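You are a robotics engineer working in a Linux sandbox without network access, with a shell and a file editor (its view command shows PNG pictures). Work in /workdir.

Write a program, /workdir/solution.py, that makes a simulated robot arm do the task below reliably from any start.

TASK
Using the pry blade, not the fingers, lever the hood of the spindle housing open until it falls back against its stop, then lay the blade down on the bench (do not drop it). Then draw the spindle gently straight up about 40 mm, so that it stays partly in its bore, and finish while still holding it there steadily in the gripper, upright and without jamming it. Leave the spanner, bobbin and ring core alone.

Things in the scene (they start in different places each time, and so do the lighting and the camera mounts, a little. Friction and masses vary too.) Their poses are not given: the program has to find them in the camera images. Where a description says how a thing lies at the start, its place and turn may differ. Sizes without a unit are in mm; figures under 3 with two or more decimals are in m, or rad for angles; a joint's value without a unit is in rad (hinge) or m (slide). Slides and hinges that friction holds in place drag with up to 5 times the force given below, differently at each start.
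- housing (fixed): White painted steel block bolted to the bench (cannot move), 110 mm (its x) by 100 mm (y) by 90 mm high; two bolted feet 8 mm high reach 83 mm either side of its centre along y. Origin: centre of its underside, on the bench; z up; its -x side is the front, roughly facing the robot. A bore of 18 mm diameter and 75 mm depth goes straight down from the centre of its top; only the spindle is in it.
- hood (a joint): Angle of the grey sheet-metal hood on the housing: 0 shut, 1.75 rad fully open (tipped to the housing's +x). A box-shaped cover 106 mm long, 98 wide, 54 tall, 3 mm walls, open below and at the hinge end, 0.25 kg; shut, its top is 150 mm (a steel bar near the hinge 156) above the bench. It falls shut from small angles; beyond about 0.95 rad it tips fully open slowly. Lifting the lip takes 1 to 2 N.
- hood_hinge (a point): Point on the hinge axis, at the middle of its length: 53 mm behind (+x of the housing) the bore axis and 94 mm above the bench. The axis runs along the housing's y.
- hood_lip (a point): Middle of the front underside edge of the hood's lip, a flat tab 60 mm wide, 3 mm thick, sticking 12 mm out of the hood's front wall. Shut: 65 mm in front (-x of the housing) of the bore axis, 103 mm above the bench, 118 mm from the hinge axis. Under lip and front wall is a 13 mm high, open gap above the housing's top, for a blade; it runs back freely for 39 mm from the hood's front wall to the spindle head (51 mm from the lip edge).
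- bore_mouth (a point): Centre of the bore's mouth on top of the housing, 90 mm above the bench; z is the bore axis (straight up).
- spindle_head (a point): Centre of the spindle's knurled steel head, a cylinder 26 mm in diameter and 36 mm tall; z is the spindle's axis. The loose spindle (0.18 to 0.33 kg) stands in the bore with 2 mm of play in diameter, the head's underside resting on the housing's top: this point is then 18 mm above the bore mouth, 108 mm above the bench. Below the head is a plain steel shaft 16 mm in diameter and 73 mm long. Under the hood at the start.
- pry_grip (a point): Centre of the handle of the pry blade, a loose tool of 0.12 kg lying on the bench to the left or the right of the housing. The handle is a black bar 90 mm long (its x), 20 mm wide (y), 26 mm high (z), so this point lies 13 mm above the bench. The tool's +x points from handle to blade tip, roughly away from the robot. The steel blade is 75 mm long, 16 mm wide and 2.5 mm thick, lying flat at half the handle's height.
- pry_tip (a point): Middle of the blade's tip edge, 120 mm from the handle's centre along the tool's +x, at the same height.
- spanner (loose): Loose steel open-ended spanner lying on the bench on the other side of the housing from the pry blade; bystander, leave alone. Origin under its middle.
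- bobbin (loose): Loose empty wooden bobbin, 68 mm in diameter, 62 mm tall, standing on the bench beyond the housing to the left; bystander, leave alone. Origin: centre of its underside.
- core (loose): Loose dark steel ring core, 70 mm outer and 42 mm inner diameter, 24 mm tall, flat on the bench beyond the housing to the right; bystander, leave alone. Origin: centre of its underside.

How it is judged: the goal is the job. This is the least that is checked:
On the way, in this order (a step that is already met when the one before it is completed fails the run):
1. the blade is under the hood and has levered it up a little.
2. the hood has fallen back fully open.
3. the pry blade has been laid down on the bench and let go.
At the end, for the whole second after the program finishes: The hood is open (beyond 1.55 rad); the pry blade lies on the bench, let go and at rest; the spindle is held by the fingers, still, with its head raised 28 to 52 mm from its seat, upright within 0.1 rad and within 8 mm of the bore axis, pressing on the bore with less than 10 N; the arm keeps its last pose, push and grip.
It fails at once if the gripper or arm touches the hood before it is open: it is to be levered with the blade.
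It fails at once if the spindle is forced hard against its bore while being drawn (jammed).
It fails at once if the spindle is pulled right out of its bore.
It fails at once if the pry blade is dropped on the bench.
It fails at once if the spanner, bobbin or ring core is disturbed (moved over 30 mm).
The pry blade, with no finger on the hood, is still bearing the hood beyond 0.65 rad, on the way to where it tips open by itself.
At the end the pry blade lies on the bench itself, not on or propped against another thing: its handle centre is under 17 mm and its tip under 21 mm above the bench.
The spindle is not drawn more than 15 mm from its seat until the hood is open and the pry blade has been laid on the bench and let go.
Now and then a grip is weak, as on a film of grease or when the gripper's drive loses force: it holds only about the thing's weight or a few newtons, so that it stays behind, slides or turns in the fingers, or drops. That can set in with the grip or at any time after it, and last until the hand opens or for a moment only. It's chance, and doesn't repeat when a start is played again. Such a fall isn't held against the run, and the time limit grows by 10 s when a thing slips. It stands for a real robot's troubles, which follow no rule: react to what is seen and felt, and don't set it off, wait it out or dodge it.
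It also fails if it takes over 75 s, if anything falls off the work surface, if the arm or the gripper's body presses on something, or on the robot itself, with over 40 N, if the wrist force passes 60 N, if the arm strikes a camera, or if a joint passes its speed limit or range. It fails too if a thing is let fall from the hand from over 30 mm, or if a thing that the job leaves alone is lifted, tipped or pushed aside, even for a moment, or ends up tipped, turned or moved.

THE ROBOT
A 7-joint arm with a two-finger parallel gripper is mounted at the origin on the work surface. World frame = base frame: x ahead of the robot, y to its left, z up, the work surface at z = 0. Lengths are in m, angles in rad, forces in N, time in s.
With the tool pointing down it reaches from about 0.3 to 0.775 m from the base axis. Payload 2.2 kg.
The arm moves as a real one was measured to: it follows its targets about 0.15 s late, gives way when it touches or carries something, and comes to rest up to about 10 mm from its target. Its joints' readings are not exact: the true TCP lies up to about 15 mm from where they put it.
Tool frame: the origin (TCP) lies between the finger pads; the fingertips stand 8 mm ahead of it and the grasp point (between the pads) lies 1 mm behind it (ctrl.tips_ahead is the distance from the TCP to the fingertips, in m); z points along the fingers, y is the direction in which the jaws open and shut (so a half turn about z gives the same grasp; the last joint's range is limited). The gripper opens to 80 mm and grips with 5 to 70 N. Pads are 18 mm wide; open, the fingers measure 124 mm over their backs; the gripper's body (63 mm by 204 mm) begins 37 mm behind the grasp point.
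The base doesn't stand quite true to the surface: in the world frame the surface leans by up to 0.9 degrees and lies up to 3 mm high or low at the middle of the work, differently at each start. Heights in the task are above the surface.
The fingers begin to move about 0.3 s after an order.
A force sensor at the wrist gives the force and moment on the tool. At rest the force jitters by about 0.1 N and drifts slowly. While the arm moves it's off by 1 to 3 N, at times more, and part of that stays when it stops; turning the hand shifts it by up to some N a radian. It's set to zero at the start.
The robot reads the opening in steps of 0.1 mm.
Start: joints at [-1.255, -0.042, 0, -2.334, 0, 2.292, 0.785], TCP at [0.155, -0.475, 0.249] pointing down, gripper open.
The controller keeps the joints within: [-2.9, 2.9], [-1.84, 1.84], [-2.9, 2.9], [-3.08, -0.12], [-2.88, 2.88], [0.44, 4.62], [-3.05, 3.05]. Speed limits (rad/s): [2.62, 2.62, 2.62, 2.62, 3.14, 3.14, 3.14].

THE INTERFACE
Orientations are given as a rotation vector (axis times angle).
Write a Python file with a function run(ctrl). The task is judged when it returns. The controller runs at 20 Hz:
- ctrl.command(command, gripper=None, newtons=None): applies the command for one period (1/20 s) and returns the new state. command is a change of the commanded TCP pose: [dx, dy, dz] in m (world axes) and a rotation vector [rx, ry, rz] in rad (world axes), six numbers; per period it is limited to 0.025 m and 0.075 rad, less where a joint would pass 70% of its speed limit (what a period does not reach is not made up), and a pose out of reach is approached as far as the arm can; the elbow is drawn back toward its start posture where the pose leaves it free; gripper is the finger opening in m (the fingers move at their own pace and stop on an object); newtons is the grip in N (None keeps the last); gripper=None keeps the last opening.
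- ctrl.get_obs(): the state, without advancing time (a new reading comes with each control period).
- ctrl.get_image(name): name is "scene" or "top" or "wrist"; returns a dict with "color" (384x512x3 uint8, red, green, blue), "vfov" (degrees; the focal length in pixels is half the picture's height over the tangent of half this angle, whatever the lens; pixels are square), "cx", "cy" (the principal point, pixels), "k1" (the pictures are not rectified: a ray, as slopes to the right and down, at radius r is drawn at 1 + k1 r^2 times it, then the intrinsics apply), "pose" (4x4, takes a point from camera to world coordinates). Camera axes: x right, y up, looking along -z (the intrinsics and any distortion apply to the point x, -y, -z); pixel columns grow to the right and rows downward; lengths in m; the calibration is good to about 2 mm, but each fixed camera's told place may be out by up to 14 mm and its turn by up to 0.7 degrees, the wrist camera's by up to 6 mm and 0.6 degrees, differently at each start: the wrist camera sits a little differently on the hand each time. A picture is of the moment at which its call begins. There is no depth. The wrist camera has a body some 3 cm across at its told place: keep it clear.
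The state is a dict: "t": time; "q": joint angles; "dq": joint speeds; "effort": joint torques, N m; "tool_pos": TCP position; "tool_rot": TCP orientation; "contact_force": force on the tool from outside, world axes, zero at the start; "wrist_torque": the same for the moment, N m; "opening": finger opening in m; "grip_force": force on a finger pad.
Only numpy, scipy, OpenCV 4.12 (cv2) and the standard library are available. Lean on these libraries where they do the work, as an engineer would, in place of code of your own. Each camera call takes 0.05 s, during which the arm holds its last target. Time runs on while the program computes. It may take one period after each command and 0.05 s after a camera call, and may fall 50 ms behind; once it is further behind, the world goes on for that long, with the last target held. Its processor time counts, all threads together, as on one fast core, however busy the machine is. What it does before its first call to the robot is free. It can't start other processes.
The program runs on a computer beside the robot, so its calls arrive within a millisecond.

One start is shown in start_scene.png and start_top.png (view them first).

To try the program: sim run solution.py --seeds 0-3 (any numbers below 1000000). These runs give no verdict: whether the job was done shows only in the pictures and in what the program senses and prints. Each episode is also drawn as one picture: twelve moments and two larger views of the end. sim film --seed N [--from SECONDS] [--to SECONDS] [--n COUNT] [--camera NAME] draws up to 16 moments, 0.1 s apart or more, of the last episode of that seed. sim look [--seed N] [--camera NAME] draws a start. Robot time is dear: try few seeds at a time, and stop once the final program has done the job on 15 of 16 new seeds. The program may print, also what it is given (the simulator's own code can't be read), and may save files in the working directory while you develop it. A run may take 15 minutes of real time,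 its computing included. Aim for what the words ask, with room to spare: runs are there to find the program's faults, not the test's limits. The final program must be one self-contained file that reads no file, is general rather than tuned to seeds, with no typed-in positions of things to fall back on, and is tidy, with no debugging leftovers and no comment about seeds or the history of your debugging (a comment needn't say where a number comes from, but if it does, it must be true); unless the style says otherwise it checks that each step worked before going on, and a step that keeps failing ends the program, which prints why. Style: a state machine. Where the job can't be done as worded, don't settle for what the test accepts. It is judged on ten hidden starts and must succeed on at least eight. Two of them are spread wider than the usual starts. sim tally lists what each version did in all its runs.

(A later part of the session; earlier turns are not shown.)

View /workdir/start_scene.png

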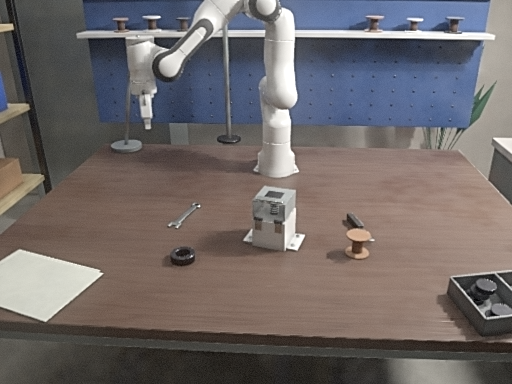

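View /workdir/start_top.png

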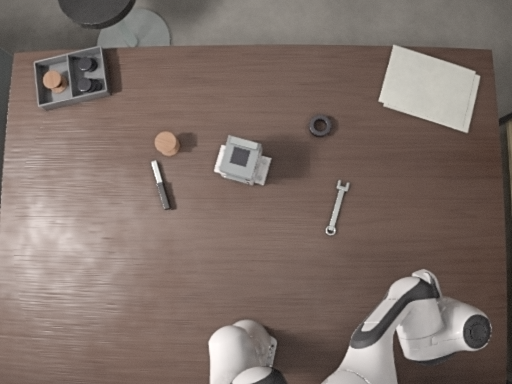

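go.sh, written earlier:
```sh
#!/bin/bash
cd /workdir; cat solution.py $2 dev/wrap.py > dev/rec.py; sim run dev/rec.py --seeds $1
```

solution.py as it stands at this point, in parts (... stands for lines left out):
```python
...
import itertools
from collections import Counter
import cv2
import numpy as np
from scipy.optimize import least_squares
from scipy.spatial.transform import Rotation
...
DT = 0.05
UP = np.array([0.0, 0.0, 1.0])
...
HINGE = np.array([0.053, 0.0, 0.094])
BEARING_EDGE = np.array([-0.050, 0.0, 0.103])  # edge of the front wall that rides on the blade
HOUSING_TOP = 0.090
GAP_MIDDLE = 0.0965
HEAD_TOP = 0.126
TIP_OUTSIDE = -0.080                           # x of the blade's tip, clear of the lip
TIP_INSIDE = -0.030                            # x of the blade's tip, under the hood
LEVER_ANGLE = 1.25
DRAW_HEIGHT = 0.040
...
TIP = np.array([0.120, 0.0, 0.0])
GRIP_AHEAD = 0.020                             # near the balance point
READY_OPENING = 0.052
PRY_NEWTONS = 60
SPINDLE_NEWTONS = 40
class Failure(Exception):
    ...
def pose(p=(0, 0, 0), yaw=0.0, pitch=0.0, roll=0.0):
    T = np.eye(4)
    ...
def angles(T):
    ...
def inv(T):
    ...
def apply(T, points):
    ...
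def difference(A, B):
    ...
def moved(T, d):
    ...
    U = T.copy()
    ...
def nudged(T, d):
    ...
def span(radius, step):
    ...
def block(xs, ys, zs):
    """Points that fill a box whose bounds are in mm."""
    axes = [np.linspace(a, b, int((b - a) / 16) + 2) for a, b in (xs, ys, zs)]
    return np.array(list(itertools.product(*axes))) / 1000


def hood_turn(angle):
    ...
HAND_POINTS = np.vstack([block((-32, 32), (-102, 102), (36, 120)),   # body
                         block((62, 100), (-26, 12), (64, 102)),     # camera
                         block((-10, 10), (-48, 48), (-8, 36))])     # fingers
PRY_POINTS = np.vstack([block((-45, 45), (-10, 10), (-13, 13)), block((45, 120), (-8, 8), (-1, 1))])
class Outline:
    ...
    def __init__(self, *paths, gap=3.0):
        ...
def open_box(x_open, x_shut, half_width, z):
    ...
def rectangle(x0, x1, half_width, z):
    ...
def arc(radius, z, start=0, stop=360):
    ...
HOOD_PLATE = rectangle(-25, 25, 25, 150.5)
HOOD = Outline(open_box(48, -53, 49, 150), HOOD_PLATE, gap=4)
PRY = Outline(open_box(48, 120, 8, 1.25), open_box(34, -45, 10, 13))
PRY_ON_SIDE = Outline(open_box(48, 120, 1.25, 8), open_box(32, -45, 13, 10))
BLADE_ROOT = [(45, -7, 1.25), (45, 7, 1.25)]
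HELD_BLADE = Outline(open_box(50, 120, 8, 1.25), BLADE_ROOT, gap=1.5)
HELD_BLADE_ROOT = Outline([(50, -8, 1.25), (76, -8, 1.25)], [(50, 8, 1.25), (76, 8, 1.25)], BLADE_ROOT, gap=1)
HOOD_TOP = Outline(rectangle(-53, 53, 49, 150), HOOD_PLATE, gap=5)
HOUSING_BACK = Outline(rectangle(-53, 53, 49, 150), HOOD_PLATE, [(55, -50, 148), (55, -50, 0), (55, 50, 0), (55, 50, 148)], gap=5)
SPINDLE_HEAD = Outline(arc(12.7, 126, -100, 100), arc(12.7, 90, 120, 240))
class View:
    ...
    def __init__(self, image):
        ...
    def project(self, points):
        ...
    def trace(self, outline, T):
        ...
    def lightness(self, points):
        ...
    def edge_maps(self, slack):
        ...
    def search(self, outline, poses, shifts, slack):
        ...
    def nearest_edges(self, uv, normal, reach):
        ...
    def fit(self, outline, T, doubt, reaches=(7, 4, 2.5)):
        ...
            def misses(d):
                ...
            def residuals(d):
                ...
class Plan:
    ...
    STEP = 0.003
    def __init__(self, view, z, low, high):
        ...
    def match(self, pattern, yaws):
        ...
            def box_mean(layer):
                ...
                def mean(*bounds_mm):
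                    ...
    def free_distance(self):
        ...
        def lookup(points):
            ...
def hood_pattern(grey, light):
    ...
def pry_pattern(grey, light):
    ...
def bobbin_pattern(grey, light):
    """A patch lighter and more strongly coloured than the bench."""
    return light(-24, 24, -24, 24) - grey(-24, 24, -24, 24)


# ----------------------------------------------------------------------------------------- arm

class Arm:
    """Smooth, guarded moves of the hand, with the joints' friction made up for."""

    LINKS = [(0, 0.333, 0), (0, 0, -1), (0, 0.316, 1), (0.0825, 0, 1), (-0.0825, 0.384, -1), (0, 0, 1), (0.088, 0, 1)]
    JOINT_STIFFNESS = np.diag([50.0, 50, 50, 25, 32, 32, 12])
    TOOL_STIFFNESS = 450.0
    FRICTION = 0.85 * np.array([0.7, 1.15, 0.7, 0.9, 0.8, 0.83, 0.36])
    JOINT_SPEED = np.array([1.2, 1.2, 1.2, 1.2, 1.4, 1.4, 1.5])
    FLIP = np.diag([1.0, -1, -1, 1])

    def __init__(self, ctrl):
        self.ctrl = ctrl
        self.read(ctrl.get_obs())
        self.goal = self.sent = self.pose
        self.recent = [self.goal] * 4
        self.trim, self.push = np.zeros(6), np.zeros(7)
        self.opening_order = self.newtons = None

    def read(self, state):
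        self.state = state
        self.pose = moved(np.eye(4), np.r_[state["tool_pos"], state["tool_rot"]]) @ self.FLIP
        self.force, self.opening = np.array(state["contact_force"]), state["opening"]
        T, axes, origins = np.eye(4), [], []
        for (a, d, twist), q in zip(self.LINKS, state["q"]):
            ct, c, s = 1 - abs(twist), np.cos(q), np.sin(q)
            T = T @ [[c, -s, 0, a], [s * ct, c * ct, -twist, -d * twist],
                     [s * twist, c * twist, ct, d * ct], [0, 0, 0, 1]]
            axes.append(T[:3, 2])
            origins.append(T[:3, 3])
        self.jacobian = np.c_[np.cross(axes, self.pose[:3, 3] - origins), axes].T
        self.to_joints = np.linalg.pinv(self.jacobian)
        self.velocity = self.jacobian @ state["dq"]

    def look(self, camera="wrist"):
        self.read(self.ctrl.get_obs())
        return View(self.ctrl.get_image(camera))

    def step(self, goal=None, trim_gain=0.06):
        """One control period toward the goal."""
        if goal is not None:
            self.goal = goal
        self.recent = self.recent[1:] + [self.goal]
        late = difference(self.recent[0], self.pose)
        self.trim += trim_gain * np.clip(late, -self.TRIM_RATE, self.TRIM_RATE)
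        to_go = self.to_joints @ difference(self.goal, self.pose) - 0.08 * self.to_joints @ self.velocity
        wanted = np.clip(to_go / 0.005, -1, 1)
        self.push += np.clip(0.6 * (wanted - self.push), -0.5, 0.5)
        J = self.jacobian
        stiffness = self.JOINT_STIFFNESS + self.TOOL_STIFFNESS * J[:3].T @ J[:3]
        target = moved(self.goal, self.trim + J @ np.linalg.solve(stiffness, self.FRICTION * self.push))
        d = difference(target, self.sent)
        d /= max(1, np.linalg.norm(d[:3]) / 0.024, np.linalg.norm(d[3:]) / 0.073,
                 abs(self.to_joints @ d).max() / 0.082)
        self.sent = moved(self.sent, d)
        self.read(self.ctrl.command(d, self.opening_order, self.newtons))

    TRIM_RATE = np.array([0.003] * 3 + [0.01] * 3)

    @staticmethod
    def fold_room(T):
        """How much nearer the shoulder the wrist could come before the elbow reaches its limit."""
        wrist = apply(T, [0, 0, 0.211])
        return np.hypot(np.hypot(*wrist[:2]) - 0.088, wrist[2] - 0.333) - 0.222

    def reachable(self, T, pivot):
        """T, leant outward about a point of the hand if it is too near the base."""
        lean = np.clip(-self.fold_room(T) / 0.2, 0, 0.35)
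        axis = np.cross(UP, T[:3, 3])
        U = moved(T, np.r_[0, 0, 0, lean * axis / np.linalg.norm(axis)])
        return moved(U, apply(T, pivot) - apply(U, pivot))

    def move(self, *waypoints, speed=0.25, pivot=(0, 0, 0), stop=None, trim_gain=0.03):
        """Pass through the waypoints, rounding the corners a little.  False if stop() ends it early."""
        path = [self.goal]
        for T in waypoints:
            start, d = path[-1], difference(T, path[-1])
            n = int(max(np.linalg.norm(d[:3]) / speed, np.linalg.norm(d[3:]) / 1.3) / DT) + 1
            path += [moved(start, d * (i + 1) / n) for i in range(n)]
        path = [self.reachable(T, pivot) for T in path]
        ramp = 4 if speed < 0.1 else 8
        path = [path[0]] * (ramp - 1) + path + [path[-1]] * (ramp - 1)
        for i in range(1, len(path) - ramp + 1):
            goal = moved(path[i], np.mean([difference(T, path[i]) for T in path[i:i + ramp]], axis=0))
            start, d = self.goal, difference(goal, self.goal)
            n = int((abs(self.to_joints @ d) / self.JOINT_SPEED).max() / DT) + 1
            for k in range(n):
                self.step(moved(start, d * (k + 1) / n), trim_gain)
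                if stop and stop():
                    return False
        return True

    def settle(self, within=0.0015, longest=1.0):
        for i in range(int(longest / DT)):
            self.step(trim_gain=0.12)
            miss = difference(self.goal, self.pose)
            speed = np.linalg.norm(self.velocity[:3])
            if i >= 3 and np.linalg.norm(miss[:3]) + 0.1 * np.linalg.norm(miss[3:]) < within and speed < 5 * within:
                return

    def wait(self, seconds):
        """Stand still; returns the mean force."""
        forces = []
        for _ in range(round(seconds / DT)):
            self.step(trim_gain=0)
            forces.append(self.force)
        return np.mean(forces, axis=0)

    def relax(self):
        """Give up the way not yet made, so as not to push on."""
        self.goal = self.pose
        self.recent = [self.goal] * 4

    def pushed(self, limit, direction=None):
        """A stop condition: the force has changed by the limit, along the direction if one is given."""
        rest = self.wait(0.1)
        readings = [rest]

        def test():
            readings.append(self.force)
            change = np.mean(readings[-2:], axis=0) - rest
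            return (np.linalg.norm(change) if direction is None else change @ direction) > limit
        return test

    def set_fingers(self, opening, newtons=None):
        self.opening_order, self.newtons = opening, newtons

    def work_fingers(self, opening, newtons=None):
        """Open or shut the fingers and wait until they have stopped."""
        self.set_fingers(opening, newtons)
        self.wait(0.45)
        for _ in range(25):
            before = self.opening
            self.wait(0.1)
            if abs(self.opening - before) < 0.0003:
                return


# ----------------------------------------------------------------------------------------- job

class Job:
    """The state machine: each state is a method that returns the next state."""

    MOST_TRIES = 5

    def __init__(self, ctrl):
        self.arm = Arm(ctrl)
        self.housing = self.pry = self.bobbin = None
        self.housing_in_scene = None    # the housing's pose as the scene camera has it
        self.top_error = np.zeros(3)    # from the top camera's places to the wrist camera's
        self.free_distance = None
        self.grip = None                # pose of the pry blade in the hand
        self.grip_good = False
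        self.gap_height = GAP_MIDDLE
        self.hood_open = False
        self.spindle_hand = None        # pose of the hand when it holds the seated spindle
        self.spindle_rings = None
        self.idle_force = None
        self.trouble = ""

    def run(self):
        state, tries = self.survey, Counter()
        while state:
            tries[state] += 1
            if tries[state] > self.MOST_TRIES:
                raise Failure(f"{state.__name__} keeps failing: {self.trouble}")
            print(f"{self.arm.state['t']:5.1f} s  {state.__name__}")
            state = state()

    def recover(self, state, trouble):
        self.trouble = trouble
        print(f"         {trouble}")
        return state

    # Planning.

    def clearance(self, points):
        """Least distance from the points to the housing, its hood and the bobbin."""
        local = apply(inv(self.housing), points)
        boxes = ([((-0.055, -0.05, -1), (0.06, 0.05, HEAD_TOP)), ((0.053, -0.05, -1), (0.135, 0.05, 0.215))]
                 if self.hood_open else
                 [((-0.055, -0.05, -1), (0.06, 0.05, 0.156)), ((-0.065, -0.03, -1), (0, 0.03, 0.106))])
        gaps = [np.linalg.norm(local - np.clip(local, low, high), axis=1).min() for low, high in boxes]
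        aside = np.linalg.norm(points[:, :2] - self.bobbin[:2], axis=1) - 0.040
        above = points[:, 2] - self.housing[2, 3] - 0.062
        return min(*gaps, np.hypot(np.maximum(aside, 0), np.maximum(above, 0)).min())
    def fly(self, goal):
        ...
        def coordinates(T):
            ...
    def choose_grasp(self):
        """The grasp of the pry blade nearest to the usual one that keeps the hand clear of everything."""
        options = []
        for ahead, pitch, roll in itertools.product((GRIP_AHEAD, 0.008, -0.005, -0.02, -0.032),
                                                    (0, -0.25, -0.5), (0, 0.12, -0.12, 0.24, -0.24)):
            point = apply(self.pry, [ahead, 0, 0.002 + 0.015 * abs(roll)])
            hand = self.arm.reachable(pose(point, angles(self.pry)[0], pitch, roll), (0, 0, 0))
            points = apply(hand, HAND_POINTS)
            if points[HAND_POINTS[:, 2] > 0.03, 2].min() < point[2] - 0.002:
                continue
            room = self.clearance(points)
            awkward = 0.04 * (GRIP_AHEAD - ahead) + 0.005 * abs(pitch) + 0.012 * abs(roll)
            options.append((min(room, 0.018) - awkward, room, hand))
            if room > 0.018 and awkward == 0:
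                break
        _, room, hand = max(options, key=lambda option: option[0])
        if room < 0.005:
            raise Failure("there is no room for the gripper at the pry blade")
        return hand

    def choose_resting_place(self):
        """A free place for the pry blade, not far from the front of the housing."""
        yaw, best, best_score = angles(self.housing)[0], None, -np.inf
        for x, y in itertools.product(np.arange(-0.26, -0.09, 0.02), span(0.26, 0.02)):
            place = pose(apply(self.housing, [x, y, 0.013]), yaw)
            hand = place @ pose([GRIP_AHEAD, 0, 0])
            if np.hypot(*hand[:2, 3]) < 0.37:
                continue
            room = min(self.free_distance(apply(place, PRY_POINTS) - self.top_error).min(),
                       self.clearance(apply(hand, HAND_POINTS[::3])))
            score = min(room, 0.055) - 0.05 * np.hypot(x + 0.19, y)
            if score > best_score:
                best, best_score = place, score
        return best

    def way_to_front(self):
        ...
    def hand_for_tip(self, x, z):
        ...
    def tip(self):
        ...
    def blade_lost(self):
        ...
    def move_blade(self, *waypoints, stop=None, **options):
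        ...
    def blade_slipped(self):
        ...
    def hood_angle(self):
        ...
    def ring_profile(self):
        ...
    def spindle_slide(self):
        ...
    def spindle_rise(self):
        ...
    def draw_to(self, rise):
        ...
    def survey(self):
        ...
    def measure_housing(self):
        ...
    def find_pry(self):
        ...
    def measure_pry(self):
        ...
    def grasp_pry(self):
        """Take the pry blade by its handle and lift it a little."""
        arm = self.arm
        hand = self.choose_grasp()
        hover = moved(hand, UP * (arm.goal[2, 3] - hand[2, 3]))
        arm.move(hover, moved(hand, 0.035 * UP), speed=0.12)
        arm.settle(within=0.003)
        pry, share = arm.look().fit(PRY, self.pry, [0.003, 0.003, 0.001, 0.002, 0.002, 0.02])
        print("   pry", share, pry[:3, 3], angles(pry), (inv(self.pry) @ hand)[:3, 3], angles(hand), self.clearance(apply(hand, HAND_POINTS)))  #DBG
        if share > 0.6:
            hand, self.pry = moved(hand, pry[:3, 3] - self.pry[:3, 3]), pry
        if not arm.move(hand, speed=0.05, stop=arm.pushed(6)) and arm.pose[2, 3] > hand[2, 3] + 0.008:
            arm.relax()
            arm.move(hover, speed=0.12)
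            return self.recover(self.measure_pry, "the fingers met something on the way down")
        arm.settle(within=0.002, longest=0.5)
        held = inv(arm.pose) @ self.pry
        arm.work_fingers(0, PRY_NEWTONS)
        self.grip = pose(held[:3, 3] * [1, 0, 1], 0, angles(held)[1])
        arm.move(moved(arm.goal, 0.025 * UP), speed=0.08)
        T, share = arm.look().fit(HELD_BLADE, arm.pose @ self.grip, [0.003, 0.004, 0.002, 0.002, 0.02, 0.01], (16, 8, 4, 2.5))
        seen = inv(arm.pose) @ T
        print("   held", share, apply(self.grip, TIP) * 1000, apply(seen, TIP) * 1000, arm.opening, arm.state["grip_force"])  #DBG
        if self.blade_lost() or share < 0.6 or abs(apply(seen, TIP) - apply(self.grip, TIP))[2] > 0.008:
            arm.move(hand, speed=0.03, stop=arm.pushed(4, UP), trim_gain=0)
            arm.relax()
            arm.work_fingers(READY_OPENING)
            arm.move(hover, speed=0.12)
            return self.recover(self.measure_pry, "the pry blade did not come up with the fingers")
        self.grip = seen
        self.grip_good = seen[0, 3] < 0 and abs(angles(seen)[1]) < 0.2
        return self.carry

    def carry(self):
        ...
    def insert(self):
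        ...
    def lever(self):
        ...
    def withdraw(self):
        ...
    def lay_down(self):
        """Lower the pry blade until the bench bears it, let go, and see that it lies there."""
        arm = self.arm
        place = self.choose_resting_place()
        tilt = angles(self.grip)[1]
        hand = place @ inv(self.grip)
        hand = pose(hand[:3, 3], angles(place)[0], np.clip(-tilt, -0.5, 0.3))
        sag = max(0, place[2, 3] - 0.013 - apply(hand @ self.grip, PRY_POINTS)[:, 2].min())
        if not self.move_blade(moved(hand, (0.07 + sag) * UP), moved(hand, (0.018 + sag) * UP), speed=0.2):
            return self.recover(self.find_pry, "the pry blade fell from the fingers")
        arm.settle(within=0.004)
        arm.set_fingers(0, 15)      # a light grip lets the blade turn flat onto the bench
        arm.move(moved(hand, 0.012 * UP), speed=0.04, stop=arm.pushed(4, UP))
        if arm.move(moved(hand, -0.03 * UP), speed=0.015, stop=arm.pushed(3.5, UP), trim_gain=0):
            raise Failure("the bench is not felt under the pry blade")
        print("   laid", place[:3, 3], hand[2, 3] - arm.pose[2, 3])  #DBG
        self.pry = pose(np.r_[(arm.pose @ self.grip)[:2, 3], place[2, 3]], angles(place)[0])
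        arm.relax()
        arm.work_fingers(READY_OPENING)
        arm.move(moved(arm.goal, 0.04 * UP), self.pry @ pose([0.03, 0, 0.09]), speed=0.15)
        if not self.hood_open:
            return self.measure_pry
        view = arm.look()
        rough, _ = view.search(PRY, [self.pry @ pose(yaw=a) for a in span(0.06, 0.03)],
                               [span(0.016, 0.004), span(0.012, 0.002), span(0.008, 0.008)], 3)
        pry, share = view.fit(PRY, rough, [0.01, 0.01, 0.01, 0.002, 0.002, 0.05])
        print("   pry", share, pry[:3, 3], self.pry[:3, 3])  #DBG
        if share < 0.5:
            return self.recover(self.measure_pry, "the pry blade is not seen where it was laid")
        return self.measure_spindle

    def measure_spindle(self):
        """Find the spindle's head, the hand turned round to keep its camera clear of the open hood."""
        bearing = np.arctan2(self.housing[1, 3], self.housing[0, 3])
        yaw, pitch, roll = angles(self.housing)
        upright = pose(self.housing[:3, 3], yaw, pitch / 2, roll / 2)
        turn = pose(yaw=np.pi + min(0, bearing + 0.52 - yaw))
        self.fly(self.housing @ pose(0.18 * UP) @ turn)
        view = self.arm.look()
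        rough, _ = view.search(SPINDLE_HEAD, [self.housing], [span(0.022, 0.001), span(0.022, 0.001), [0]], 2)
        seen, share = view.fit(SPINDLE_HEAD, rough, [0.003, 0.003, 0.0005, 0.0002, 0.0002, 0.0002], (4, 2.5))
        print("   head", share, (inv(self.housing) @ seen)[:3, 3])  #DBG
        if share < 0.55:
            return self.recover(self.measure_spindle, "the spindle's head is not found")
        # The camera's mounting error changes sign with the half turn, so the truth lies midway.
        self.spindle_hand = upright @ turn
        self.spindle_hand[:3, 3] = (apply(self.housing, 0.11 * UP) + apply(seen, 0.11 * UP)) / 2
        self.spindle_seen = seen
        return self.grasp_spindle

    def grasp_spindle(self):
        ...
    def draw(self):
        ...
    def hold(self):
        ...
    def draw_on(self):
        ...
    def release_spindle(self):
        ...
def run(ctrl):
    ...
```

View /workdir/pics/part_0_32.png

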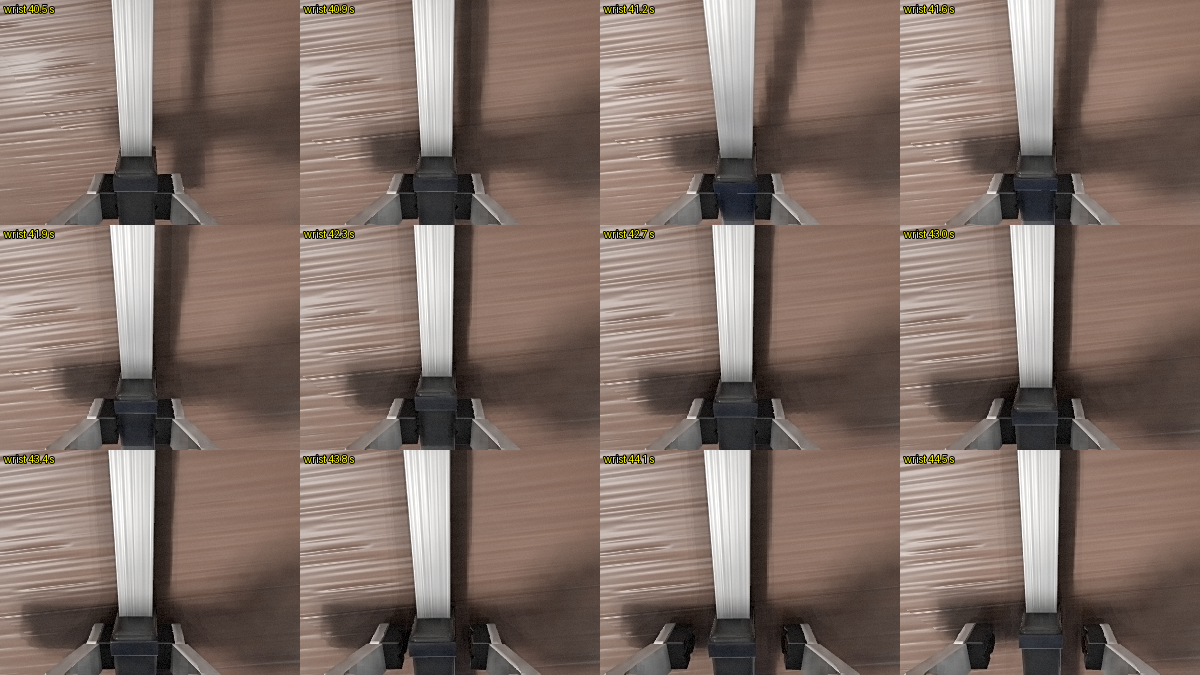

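```bash
cd /workdir; cat > dev/ed.py <<'E'
s=open('/workdir/solution.py').read()
def rep(a,b):
    global s
    assert s.count(a)==1,(a,s.count(a)); s=s.replace(a,b)
def save(): open('/workdir/solution.py','w').write(s)
E
python3 - <<'E'
exec(open('dev/ed.py').read())
rep('''    axes = [np.linspace(a, b, int((b - a) / 16) + 2) for a, b in (xs, ys, zs)]''','''    axes = [np.linspace(a, b, int((b - a) / gap) + 2) for (a, b), gap in ((xs, 10), (ys, 10), (zs, 30))]''')
rep('''    FLIP = np.diag([1.0, -1, -1, 1])
''','''    TRIM_LIMIT = np.array([0.05] * 3 + [0.1] * 3)
    FLIP = np.diag([1.0, -1, -1, 1])
''')
rep('''    TRIM_RATE = np.array([0.003] * 3 + [0.01] * 3)

''','')
rep('''        self.trim += trim_gain * np.clip(late, -self.TRIM_RATE, self.TRIM_RATE)
''','''        pace = np.linalg.norm(difference(self.goal, self.recent[0]) * [1, 1, 1, 0.2, 0.2, 0.2])
        self.trim = np.clip(self.trim + trim_gain * late / (1 + pace / 0.01), -self.TRIM_LIMIT, self.TRIM_LIMIT)
''')
rep('''        for i in range(int(longest / DT)):
            self.step(trim_gain=0.12)
            miss = difference(self.goal, self.pose)
            speed = np.linalg.norm(self.velocity[:3])
            if i >= 3 and np.linalg.norm(miss[:3]) + 0.1 * np.linalg.norm(miss[3:]) < within and speed < 5 * within:
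                return
''','''        """Wait until the hand is at its goal; a large miss is given extra time."""
        for t in np.arange(0, longest + 1.5, DT):
            self.step(trim_gain=0.12)
            d = difference(self.goal, self.pose)
            miss = np.linalg.norm(d[:3]) + 0.1 * np.linalg.norm(d[3:])
            arrived = t > 0.12 and miss < within and np.linalg.norm(self.velocity[:3]) < 5 * within
            if arrived or t > longest and miss < 0.006:
                return
''')
rep('(GRIP_AHEAD, 0.008, -0.005, -0.02, -0.032)','(GRIP_AHEAD, 0.008, -0.004, -0.016, -0.028)')
rep('''0.04 * (GRIP_AHEAD - ahead) + 0.005 * abs(pitch) + 0.012 * abs(roll)
            options.append((min(room, 0.018) - awkward, room, hand))
            if room > 0.018''','''0.04 * (GRIP_AHEAD - ahead) + 0.02 * pitch ** 2 + 0.012 * abs(roll)
            options.append((min(room, 0.016) - awkward, room, hand))
            if room > 0.016''')
rep('''        T, share = arm.look().fit(HELD_BLADE, arm.pose @ self.grip, [0.003, 0.004, 0.002, 0.002, 0.02, 0.01], (16, 8, 4, 2.5))
''','''        view = arm.look()
        rough, _ = view.search(HELD_BLADE, [arm.pose @ pose(yaw=a) @ self.grip for a in span(0.09, 0.03)],
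                               [span(0.004, 0.002), span(0.009, 0.001), [0]], 3)
        T, share = view.fit(HELD_BLADE, rough, [0.003, 0.003, 0.002, 0.002, 0.02, 0.02], (10, 5, 2.5))
''')
rep("seen[0, 3] < 0 and","seen[0, 3] < 0.01 and")
rep('''        tilt = angles(self.grip)[1]
        hand = place @ inv(self.grip)
        hand = pose(hand[:3, 3], angles(place)[0], np.clip(-tilt, -0.5, 0.3))
''','''        tilt = angles(self.grip)[1]
        hand = pose((place @ inv(self.grip))[:3, 3], angles(place)[0], np.clip(-tilt, -0.15, 0.3))
''')
rep('''        arm.set_fingers(0, 15)      # a light grip lets the blade turn flat onto the bench
''','''        if abs(angles(hand @ self.grip)[1]) > 0.08:
            arm.set_fingers(0, 12)      # a light grip lets the blade turn flat onto the bench
''')
rep('''            place = pose(apply(self.housing, [x, y, 0.013]), yaw)
''','''            place = pose(apply(self.upright(), [x, y, 0.013]), yaw)
''')
rep('''    # Planning.
''','''    # Planning.

    def upright(self):
        """The housing's pose with half its seen tilt: about half of that is the camera's own error."""
        yaw, pitch, roll = angles(self.housing)
        return pose(self.housing[:3, 3], yaw, pitch / 2, roll / 2)
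''')
rep('''        yaw, pitch, roll = angles(self.housing)
        upright = pose(self.housing[:3, 3], yaw, pitch / 2, roll / 2)
        turn = pose(yaw=np.pi + min(0, bearing + 0.52 - yaw))
''','''        turn = pose(yaw=np.pi + min(0, bearing + 0.52 - angles(self.housing)[0]))
''')
rep("= upright @ turn","= self.upright() @ turn")
rep("apply(hand, HAND_POINTS[::3])","apply(hand, HAND_POINTS[::7])")
save()
E
dev/go.sh 100-107 > dev/out1.txt; cat dev/out1.txt | grep -v -E "^ +[0-9.]+ s  |picture"
```

```text
seed 100: ran (50.73 s, 0.38 s of it while the program computed)
  peaks (forces smoothed over 0.04 s; joint_speed as a share of its limit): {'wrist_N': 4.9, 'joint_speed': 0.43}
  printed:
       top 1.3696998 1.5781735
       hood 0.9836065573770492 [0.5749 0.0419 0.0048] [-0.2752 -0.0154 -0.0228]
       scene 0.898989898989899 [-0.0141  0.014  -0.0011]
       pry 0.8018018018018018 [0.3786 0.2871 0.0158] [-0.3107  0.0001  0.0007] [0.3751 0.2806 0.0178]
       pry 0.872093023255814 [0.3793 0.2891 0.0166] [-0.3182 -0.0009  0.0017] [0.02  0.    0.002] [-0.3107  0.      0.    ] 0.12764561237078637
       held 1.0 [100.1737   0.      -0.8076] [94.6599 -0.5868  1.9914] 0.019776 44.953653216362
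       slip? 1.00 1.2 60.00056505203247
       tip [-0.0286 -0.0008  0.0974]
       slip? 0.59 1.1 60.000370144844055
       slipped 0.7575757575757576 [-0.0383  0.0007 -0.0061] [-0.0046 -0.0874  0.0003]
             the pry blade slipped in the fingers
       angle 9.81308792709471e-19
       slip? 0.77 0.3 59.99972462654114
       laid [0.3301 0.132  0.0156] -0.00010629913256960874
       pry 0.7297297297297297 [0.3458 0.1252 0.0147] [-0.2706 -0.0003  0.0006] [0.3301 0.1321 0.0156]
       pry 0.8977272727272727 [0.3463 0.1272 0.0165] [-0.2776 -0.0018  0.0017] [0.02  0.    0.002] [-0.2706  0.      0.    ] 0.0565739428155696
       held 1.0 [100.8778   0.      -0.1433] [97.5627 -0.2775  5.9593] 0.019673 59.99902904033661
       slip? 1.00 3.1 60.00010013580322
       tip [-0.0299  0.0004  0.097 ]
       slip? 0.62 2.7 59.999948143959045
       slip? 1.00 3.3 60.00109612941742
       slip? 1.00 3.2 59.99939560890198
       slip? 1.00 3.1 59.99961733818054
       angle 1.8
       slip? 1.00 3.0 60.00009477138519
       laid [0.3439 0.1073 0.016 ] -0.00039101718133967983
       pry 0.918918918918919 [0.3454 0.1064 0.0173] [0.3438 0.108  0.016 ]
       head 0.96875 [ 0.0077  0.0027 -0.0009]
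       closed 0.025235 [-0.0001  0.0019  0.0004  0.0027  0.0002  0.0056] [-0.1639  0.167  -1.7759]
       rings 0.92135525 0.0 [-1.1618 -0.7863 -3.0405] 39.99338150024414
       rings 0.9608869 -0.25 [-0.5979 -1.4413 -3.0389] 39.99390721321106
       rings 0.95953935 0.0 [-0.4767 -1.2008 -2.7547] 39.993664026260376
             spindle held 40 mm up, with 1.2 N to the side
    Done: the hood is open, the pry blade is laid down and the spindle is held drawn.
    dev/log/8.pk_679
seed 101: ran (36.88 s, 0.42 s of it while the program computed)
  peaks (forces smoothed over 0.04 s; joint_speed as a share of its limit): {'wrist_N': 4.87, 'joint_speed': 0.4}
  printed:
       top 1.6460449 1.8518454
       hood 1.0 [ 0.6281 -0.024   0.0071] [ 0.0615 -0.026  -0.0133]
       scene 0.898989898989899 [-0.0045  0.0054 -0.0099]
       pry 0.7117117117117117 [0.5403 0.1487 0.0135] [ 0.0248 -0.0008 -0.0003] [0.5391 0.1467 0.02  ]
       pry 0.46511627906976744 [0.5403 0.1509 0.0149] [ 0.0084 -0.0005 -0.0006] [0.02  0.    0.002] [0.0248 0.     0.    ] 0.022276080288651648
       held 1.0 [100.6602   0.      -0.8637] [98.0162 -2.0786  5.3371] 0.019673 59.455527663230896
       slip? 1.00 0.7 59.45574402809143
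       tip [-0.0289  0.0004  0.0972]
       slip? 1.00 0.7 59.45564031600952
       slip? 1.00 0.9 59.46882247924805
       slip? 1.00 0.8 59.4579952955246
       slip? 1.00 0.8 59.45732116699219
       angle 1.8
       slip? 1.00 0.6 59.45571720600128
       laid [ 0.3884 -0.0387  0.017 ] 0.0012940564726443352
       pry 0.7837837837837838 [ 0.3883 -0.0401  0.0121] [ 0.3878 -0.0388  0.017 ]
       head 0.78125 [ 0.0064  0.0031 -0.0009]
       closed 0.025235 [0.     0.0008 0.0006 0.001  0.0007 0.0045] [-0.4498  0.4276 -1.1022]
       rings 0.9314251 0.0 [-1.358   0.8036 -3.1156] 39.993092220453406
       rings 0.96496475 -0.25 [-0.8981  0.1744 -3.2679] 39.99300956726074
       rings 0.9626103 -0.25 [-0.7138  0.4112 -2.6871] 39.992955923080444
             spindle held 41 mm up, with 0.9 N to the side
    Done: the hood is open, the pry blade is laid down and the spindle is held drawn.
    dev/log/5.pk_b6c
seed 102: ran (45.09 s, 0.39 s of it while the program computed)
  peaks (forces smoothed over 0.04 s; joint_speed as a share of its limit): {'wrist_N': 12.09, 'joint_speed': 0.39}
  printed:
       top 1.3883317 1.7407864
       hood 0.9016393442622951 [ 0.5445  0.081  -0.0015] [-0.1162 -0.0172  0.0041]
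       scene 0.8888888888888888 [-0.0229 -0.001   0.0004]
       pry 0.8828828828828829 [ 0.4846 -0.2759  0.0063] [ 0.3129 -0.0013 -0.0002] [ 0.4912 -0.2739  0.0115]
       pry 0.875 [ 0.4841 -0.2744  0.007 ] [ 0.3223 -0.0029  0.0005] [ 0.02  -0.     0.002] [0.3129 0.     0.    ] 0.1964692602848499
       held 1.0 [99.9821  0.     -3.7347] [99.6171 -1.3418 -2.6544] 0.019673 59.27062511444092
       slip? 1.00 0.3 59.269471764564514
       tip [-0.0297  0.0005  0.0966]
       slip? 0.92 0.3 59.26962912082672
       slip? 0.94 0.7 59.27828371524811
       slip? 0.94 0.6 59.27441418170929
       slip? 0.95 0.6 59.269455671310425
       angle 1.8
       slip? 0.95 0.3 59.269850850105286
       laid [ 0.3494 -0.0372  0.0096] 0.00279479456241411
       pry 0.9369369369369369 [ 0.3518 -0.0399  0.0061] [ 0.3496 -0.0372  0.0096]
       head 0.84375 [-0.0033  0.0012 -0.0009]
       closed 0.025235 [ 0.0003  0.0018  0.0009  0.0011 -0.0013  0.0054] [ 0.0929  0.9419 -0.7955]
       rings 0.8342425 17.25 [-0.2009 -1.9226 -0.4466] 7.484211176633835
             the spindle slipped in the fingers
       closed 0.025235 [-0.0004  0.0007  0.0002  0.0021  0.0022  0.0025] [-0.052   0.005   0.0926]
       rings 0.90810865 -0.25 [-0.383  -1.5414 -2.6939] 40.00479519367218
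       rings 0.9716936 -0.25 [-0.9925 -1.0648 -3.5926] 40.003559589385986
       rings 0.97192246 -0.25 [-0.4327 -0.9342 -2.85  ] 40.00257074832916
             spindle held 42 mm up, with 1.1 N to the side
    Done: the hood is open, the pry blade is laid down and the spindle is held drawn.
    dev/log/7.pk_9a3
seed 103: ran (46.46 s, 0.61 s of it while the program computed)
  peaks (forces smoothed over 0.04 s; joint_speed as a share of its limit): {'wrist_N': 5.19, 'joint_speed': 0.38}
  printed:
       top 1.3918328 1.802003
       hood 0.9918032786885246 [ 0.5337 -0.1401  0.0026] [ 0.2127 -0.0088 -0.0109]
       scene 0.8888888888888888 [-0.013   0.0015 -0.0179]
       pry 0.954954954954955 [ 0.408  -0.2714  0.0118] [ 0.1834 -0.0012 -0.0005] [ 0.4106 -0.2704  0.0156]
       pry 0.9186046511627907 [ 0.4077 -0.2701  0.0147] [ 0.1927 -0.002   0.0003] [0.02  0.    0.002] [0.1834 0.     0.    ] 0.02974312111648386
       held 0.6703296703296703 [100.6756   0.      -1.0452] [99.9879 -2.4696  5.3511] 0.019879 4.4735705852508545
             the pry blade fell from the fingers
       top 1.8106643 [ 0.4129 -0.2418  0.02  ] [0.2027 0.     0.    ]
       pry 0.7837837837837838 [ 0.41   -0.2786  0.0116] [ 0.1848 -0.0006 -0.0003] [ 0.4128 -0.2767  0.0156]
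       pry 0.8735632183908046 [ 0.4096 -0.2766  0.0128] [ 0.1926 -0.0033 -0.0004] [0.02  0.    0.002] [0.1848 0.     0.    ] 0.029405515378390257
       held 1.0 [100.6922   0.      -0.7365] [101.4639  -4.6548   1.2768] 0.019673 59.583245515823364
       slip? 1.00 2.7 59.5844829082489
       tip [-0.0293  0.0001  0.0971]
       slip? 1.00 2.9 59.58488166332245
       slip? 1.00 3.0 59.57406520843506
       slip? 1.00 3.0 59.57665801048279
       slip? 1.00 3.1 59.587504863739014
       angle 1.7500000000000002
       slip? 1.00 3.1 59.58362281322479
       laid [ 0.3033 -0.2103  0.0146] 0.002229506002042565
       pry 0.9459459459459459 [ 0.3022 -0.2115  0.0097] [ 0.3028 -0.2097  0.0146]
       head 0.6875 [ 0.0067  0.0081 -0.0011]
       closed 0.025235 [ 0.0003  0.0017  0.0006 -0.      0.0002  0.0065] [ 0.0153  0.1133 -0.9695]
       rings 0.9471628 0.0 [-1.9121 -0.3461 -2.6497] 39.99899089336395
       rings 0.96944654 -0.25 [-0.8726 -0.7894 -3.0508] 40.003920793533325
       rings 0.9648679 -0.25 [-1.0935 -1.2724 -2.3688] 40.00703900505869
             spindle held 41 mm up, with 1.6 N to the side
    Done: the hood is open, the pry blade is laid down and the spindle is held drawn.
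    dev/log/6.pk_e7c
seed 104: ran (36.37 s, 0.67 s of it while the program computed)
  peaks (forces smoothed over 0.04 s; joint_speed as a share of its limit): {'wrist_N': 4.1, 'joint_speed': 0.42}
  printed:
       top 1.3606038 1.7173575
       hood 1.0 [0.6219 0.0295 0.0064] [-0.2213 -0.0178 -0.0021]
       scene 0.8686868686868687 [-0.0203  0.0064 -0.0179]
       pry 0.8468468468468469 [0.4438 0.212  0.0166] [ 0.1436 -0.0008  0.0004] [0.4527 0.2104 0.0193]
       pry 0.8181818181818182 [0.4435 0.2148 0.018 ] [ 0.1441 -0.0024  0.001 ] [0.02  0.    0.002] [0.1436 0.     0.    ] 0.022341668374245876
       held 1.0 [100.4705   0.      -1.0585] [97.8865  1.2278  0.8252] 0.019673 59.94814395904541
       slip? 0.98 1.1 59.948283433914185
       tip [-0.0292 -0.0003  0.0971]
       slip? 0.91 0.9 59.947469830513
       slip? 0.89 1.0 59.95022892951965
       slip? 0.92 1.0 59.95038628578186
       slip? 0.86 0.7 59.94726061820984
       angle 1.8
       slip? 0.98 0.8 59.9477756023407
       laid [0.3876 0.0822 0.0172] -0.0012470656651320557
       pry 0.7837837837837838 [0.3888 0.0795 0.0161] [0.3871 0.0823 0.0172]
       head 0.96875 [ 0.0053 -0.0009 -0.0009]
       closed 0.025235 [ 0.0003  0.0011  0.0007 -0.0005 -0.0006  0.0046] [ 0.1094  0.2272 -1.3428]
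       rings 0.9028738 -0.25 [-1.4601 -0.7109 -2.6446] 39.93004014249891
       rings 0.9609638 -0.25 [-0.8163 -0.4976 -2.7998] 39.92494219914079
       rings 0.9600383 -0.25 [-0.5367 -0.616  -2.5702] 39.929115981794894
             spindle held 41 mm up, with 0.9 N to the side
    Done: the hood is open, the pry blade is laid down and the spindle is held drawn.
    dev/log/9.pk_156
seed 105: ran (37.83 s, 0.38 s of it while the program computed)
  peaks (forces smoothed over 0.04 s; joint_speed as a share of its limit): {'wrist_N': 3.7, 'joint_speed': 0.42}
  printed:
       top 1.4399797 1.8555785
       hood 0.9426229508196722 [0.6239 0.0913 0.0079] [ 0.0072 -0.0038  0.    ]
       scene 0.898989898989899 [-0.0242  0.0056  0.0028]
       pry 0.8648648648648649 [ 0.4313 -0.235   0.0193] [ 0.2953 -0.0006  0.0004] [ 0.4289 -0.2325  0.0209]
       pry 0.8409090909090909 [ 0.4309 -0.2335  0.0195] [ 0.296  -0.002   0.0012] [0.02  0.    0.002] [0.2953 0.     0.    ] 0.20098686521239723
       held 1.0 [100.805    0.      -0.8035] [99.9457 -9.0931 -0.1908] 0.019879 58.40045145719975
       slip? 1.00 0.2 58.40014032356754
       tip [-0.0293 -0.0012  0.0967]
       slip? 1.00 0.4 58.4005401453707
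       slip? 1.00 0.9 58.38947042205973
       slip? 1.00 0.9 58.417328565641355
       slip? 1.00 0.8 58.39316085243979
       angle 1.8
       slip? 1.00 0.4 58.40038174435961
       laid [0.3839 0.0896 0.0205] 0.0013884619635422882
       pry 0.918918918918919 [0.3853 0.0891 0.018 ] [0.3834 0.0906 0.0205]
       head 0.71875 [-0.0026  0.0121 -0.0006]
       closed 0.025235 [-0.0005  0.001   0.0004  0.0034  0.0017  0.0047] [-0.0488  0.2864 -0.4475]
       rings 0.84496725 -0.25 [-1.0751 -0.3292 -2.2643] 39.97143161483109
       rings 0.9564781 -0.25 [-0.777  -1.2844 -2.4701] 39.973498354665935
       rings 0.94997495 -0.25 [-0.3625 -0.2349 -2.1235] 39.970988519489765
             spindle held 41 mm up, with 0.6 N to the side
    Done: the hood is open, the pry blade is laid down and the spindle is held drawn.
    dev/log/11.pk_139
seed 106: ran (37.04 s, 0.59 s of it while the program computed)
  peaks (forces smoothed over 0.04 s; joint_speed as a share of its limit): {'wrist_N': 5.42, 'joint_speed': 0.4}
  printed:
       top 1.5813773 2.0049984
       hood 1.0 [ 0.5668 -0.1169  0.0066] [-0.0206 -0.0237 -0.0045]
       scene 0.8131313131313131 [-0.0188 -0.0013 -0.004 ]
       pry 0.8558558558558559 [0.4002 0.1761 0.0158] [ 0.1557 -0.001   0.0005] [0.4017 0.1721 0.0195]
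       pry 0.9294117647058824 [0.4    0.1777 0.0187] [ 0.1567 -0.0023  0.0011] [ 0.02  -0.     0.002] [0.1557 0.     0.    ] 0.13917753573150315
       held 1.0 [100.6776   0.      -0.2302] [97.1657 -3.1053  1.7293] 0.019673 59.76986110210419
       slip? 1.00 1.4 59.76909577846527
       tip [-0.0295 -0.0001  0.0967]
       slip? 1.00 1.5 59.769349694252014
       slip? 1.00 1.6 59.77164924144745
       slip? 1.00 1.7 59.771488308906555
       slip? 1.00 1.6 59.77037250995636
       angle 1.8
       slip? 1.00 1.5 59.76925492286682
       laid [ 0.3263 -0.1319  0.0168] 0.0031201319495416675
       pry 0.8198198198198198 [ 0.3273 -0.1337  0.0126] [ 0.3253 -0.132   0.0168]
       head 1.0 [-0.0001  0.0039 -0.0009]
       closed 0.025235 [0.0003 0.0019 0.0004 0.0013 0.0003 0.0053] [-0.5598  0.035  -2.1034]
       rings 0.97125304 0.0 [-1.4431 -0.9988 -2.0065] 39.991520047187805
       rings 0.9610662 0.0 [-1.22   -1.0942 -2.3375] 39.992292523384094
       rings 0.963483 0.0 [-0.9029 -0.954  -1.676 ] 39.99184727668762
             spindle held 41 mm up, with 1.3 N to the side
    Done: the hood is open, the pry blade is laid down and the spindle is held drawn.
    dev/log/10.pk_15e
seed 107: ran (45.25 s, 0.5 s of it while the program computed)
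  peaks (forces smoothed over 0.04 s; joint_speed as a share of its limit): {'wrist_N': 11.75, 'joint_speed': 0.47}
  printed:
       top 1.5450132 1.951941
       hood 0.9344262295081968 [ 0.5342 -0.1187  0.0021] [ 0.1488 -0.0107 -0.0094]
       scene 0.9292929292929293 [-0.0004  0.0014 -0.0066]
       pry 0.7387387387387387 [0.4582 0.1301 0.0101] [-0.3539 -0.0005  0.0007] [0.4562 0.124  0.0151]
       pry 0.8604651162790697 [0.4588 0.1317 0.0127] [-0.3618 -0.0023  0.0016] [0.02  0.    0.002] [-0.3539  0.      0.    ] 0.08355518583009094
       held 0.8738738738738738 [100.4834   0.      -0.47  ] [ 84.3736  -1.8638 -15.176 ] 0.019982 2.5900834053754807
             the pry blade did not come up with the fingers
       pry 0.7567567567567568 [0.4603 0.1334 0.0107] [-0.2731 -0.0006  0.0008] [0.4588 0.1317 0.0127]
       pry 0.8588235294117647 [0.4607 0.1348 0.013 ] [-0.2802 -0.0025  0.0015] [0.02  0.    0.002] [-0.2731  0.      0.    ] 0.08547312607206745
       held 1.0 [100.2739   0.      -0.7728] [96.9064 -4.2839  1.9708] 0.019673 59.29454863071442
       slip? 1.00 0.7 59.2950975894928
       tip [-0.0297 -0.0003  0.0967]
       slip? 1.00 0.6 59.29429292678833
       slip? 1.00 0.8 59.312784075737
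       slip? 1.00 0.9 59.290106892585754
       slip? 1.00 0.9 59.29721295833588
       angle 1.8
       slip? 0.98 0.6 59.29487586021423
       laid [0.3521 0.0159 0.0135] 0.00046704880192117125
       pry 0.8558558558558559 [0.3541 0.0163 0.0111] [0.3519 0.0167 0.0135]
       head 0.96875 [ 0.0022  0.005  -0.0009]
       closed 0.025235 [ 0.0002  0.0013  0.0004  0.0028 -0.0002  0.0073] [-0.7939  0.0392  1.839 ]
       rings 0.92670333 0.0 [-1.556  -0.6205 -3.5083] 39.93475508876145
       rings 0.9669644 -0.25 [-0.6979 -0.669  -3.3666] 39.93642473593354
       rings 0.96696275 -0.25 [-0.5588 -0.4063 -3.2229] 39.946132907643914
             spindle held 42 mm up, with 0.8 N to the side
    Done: the hood is open, the pry blade is laid down and the spindle is held drawn.
    dev/log/12.pk_488
8 run
```

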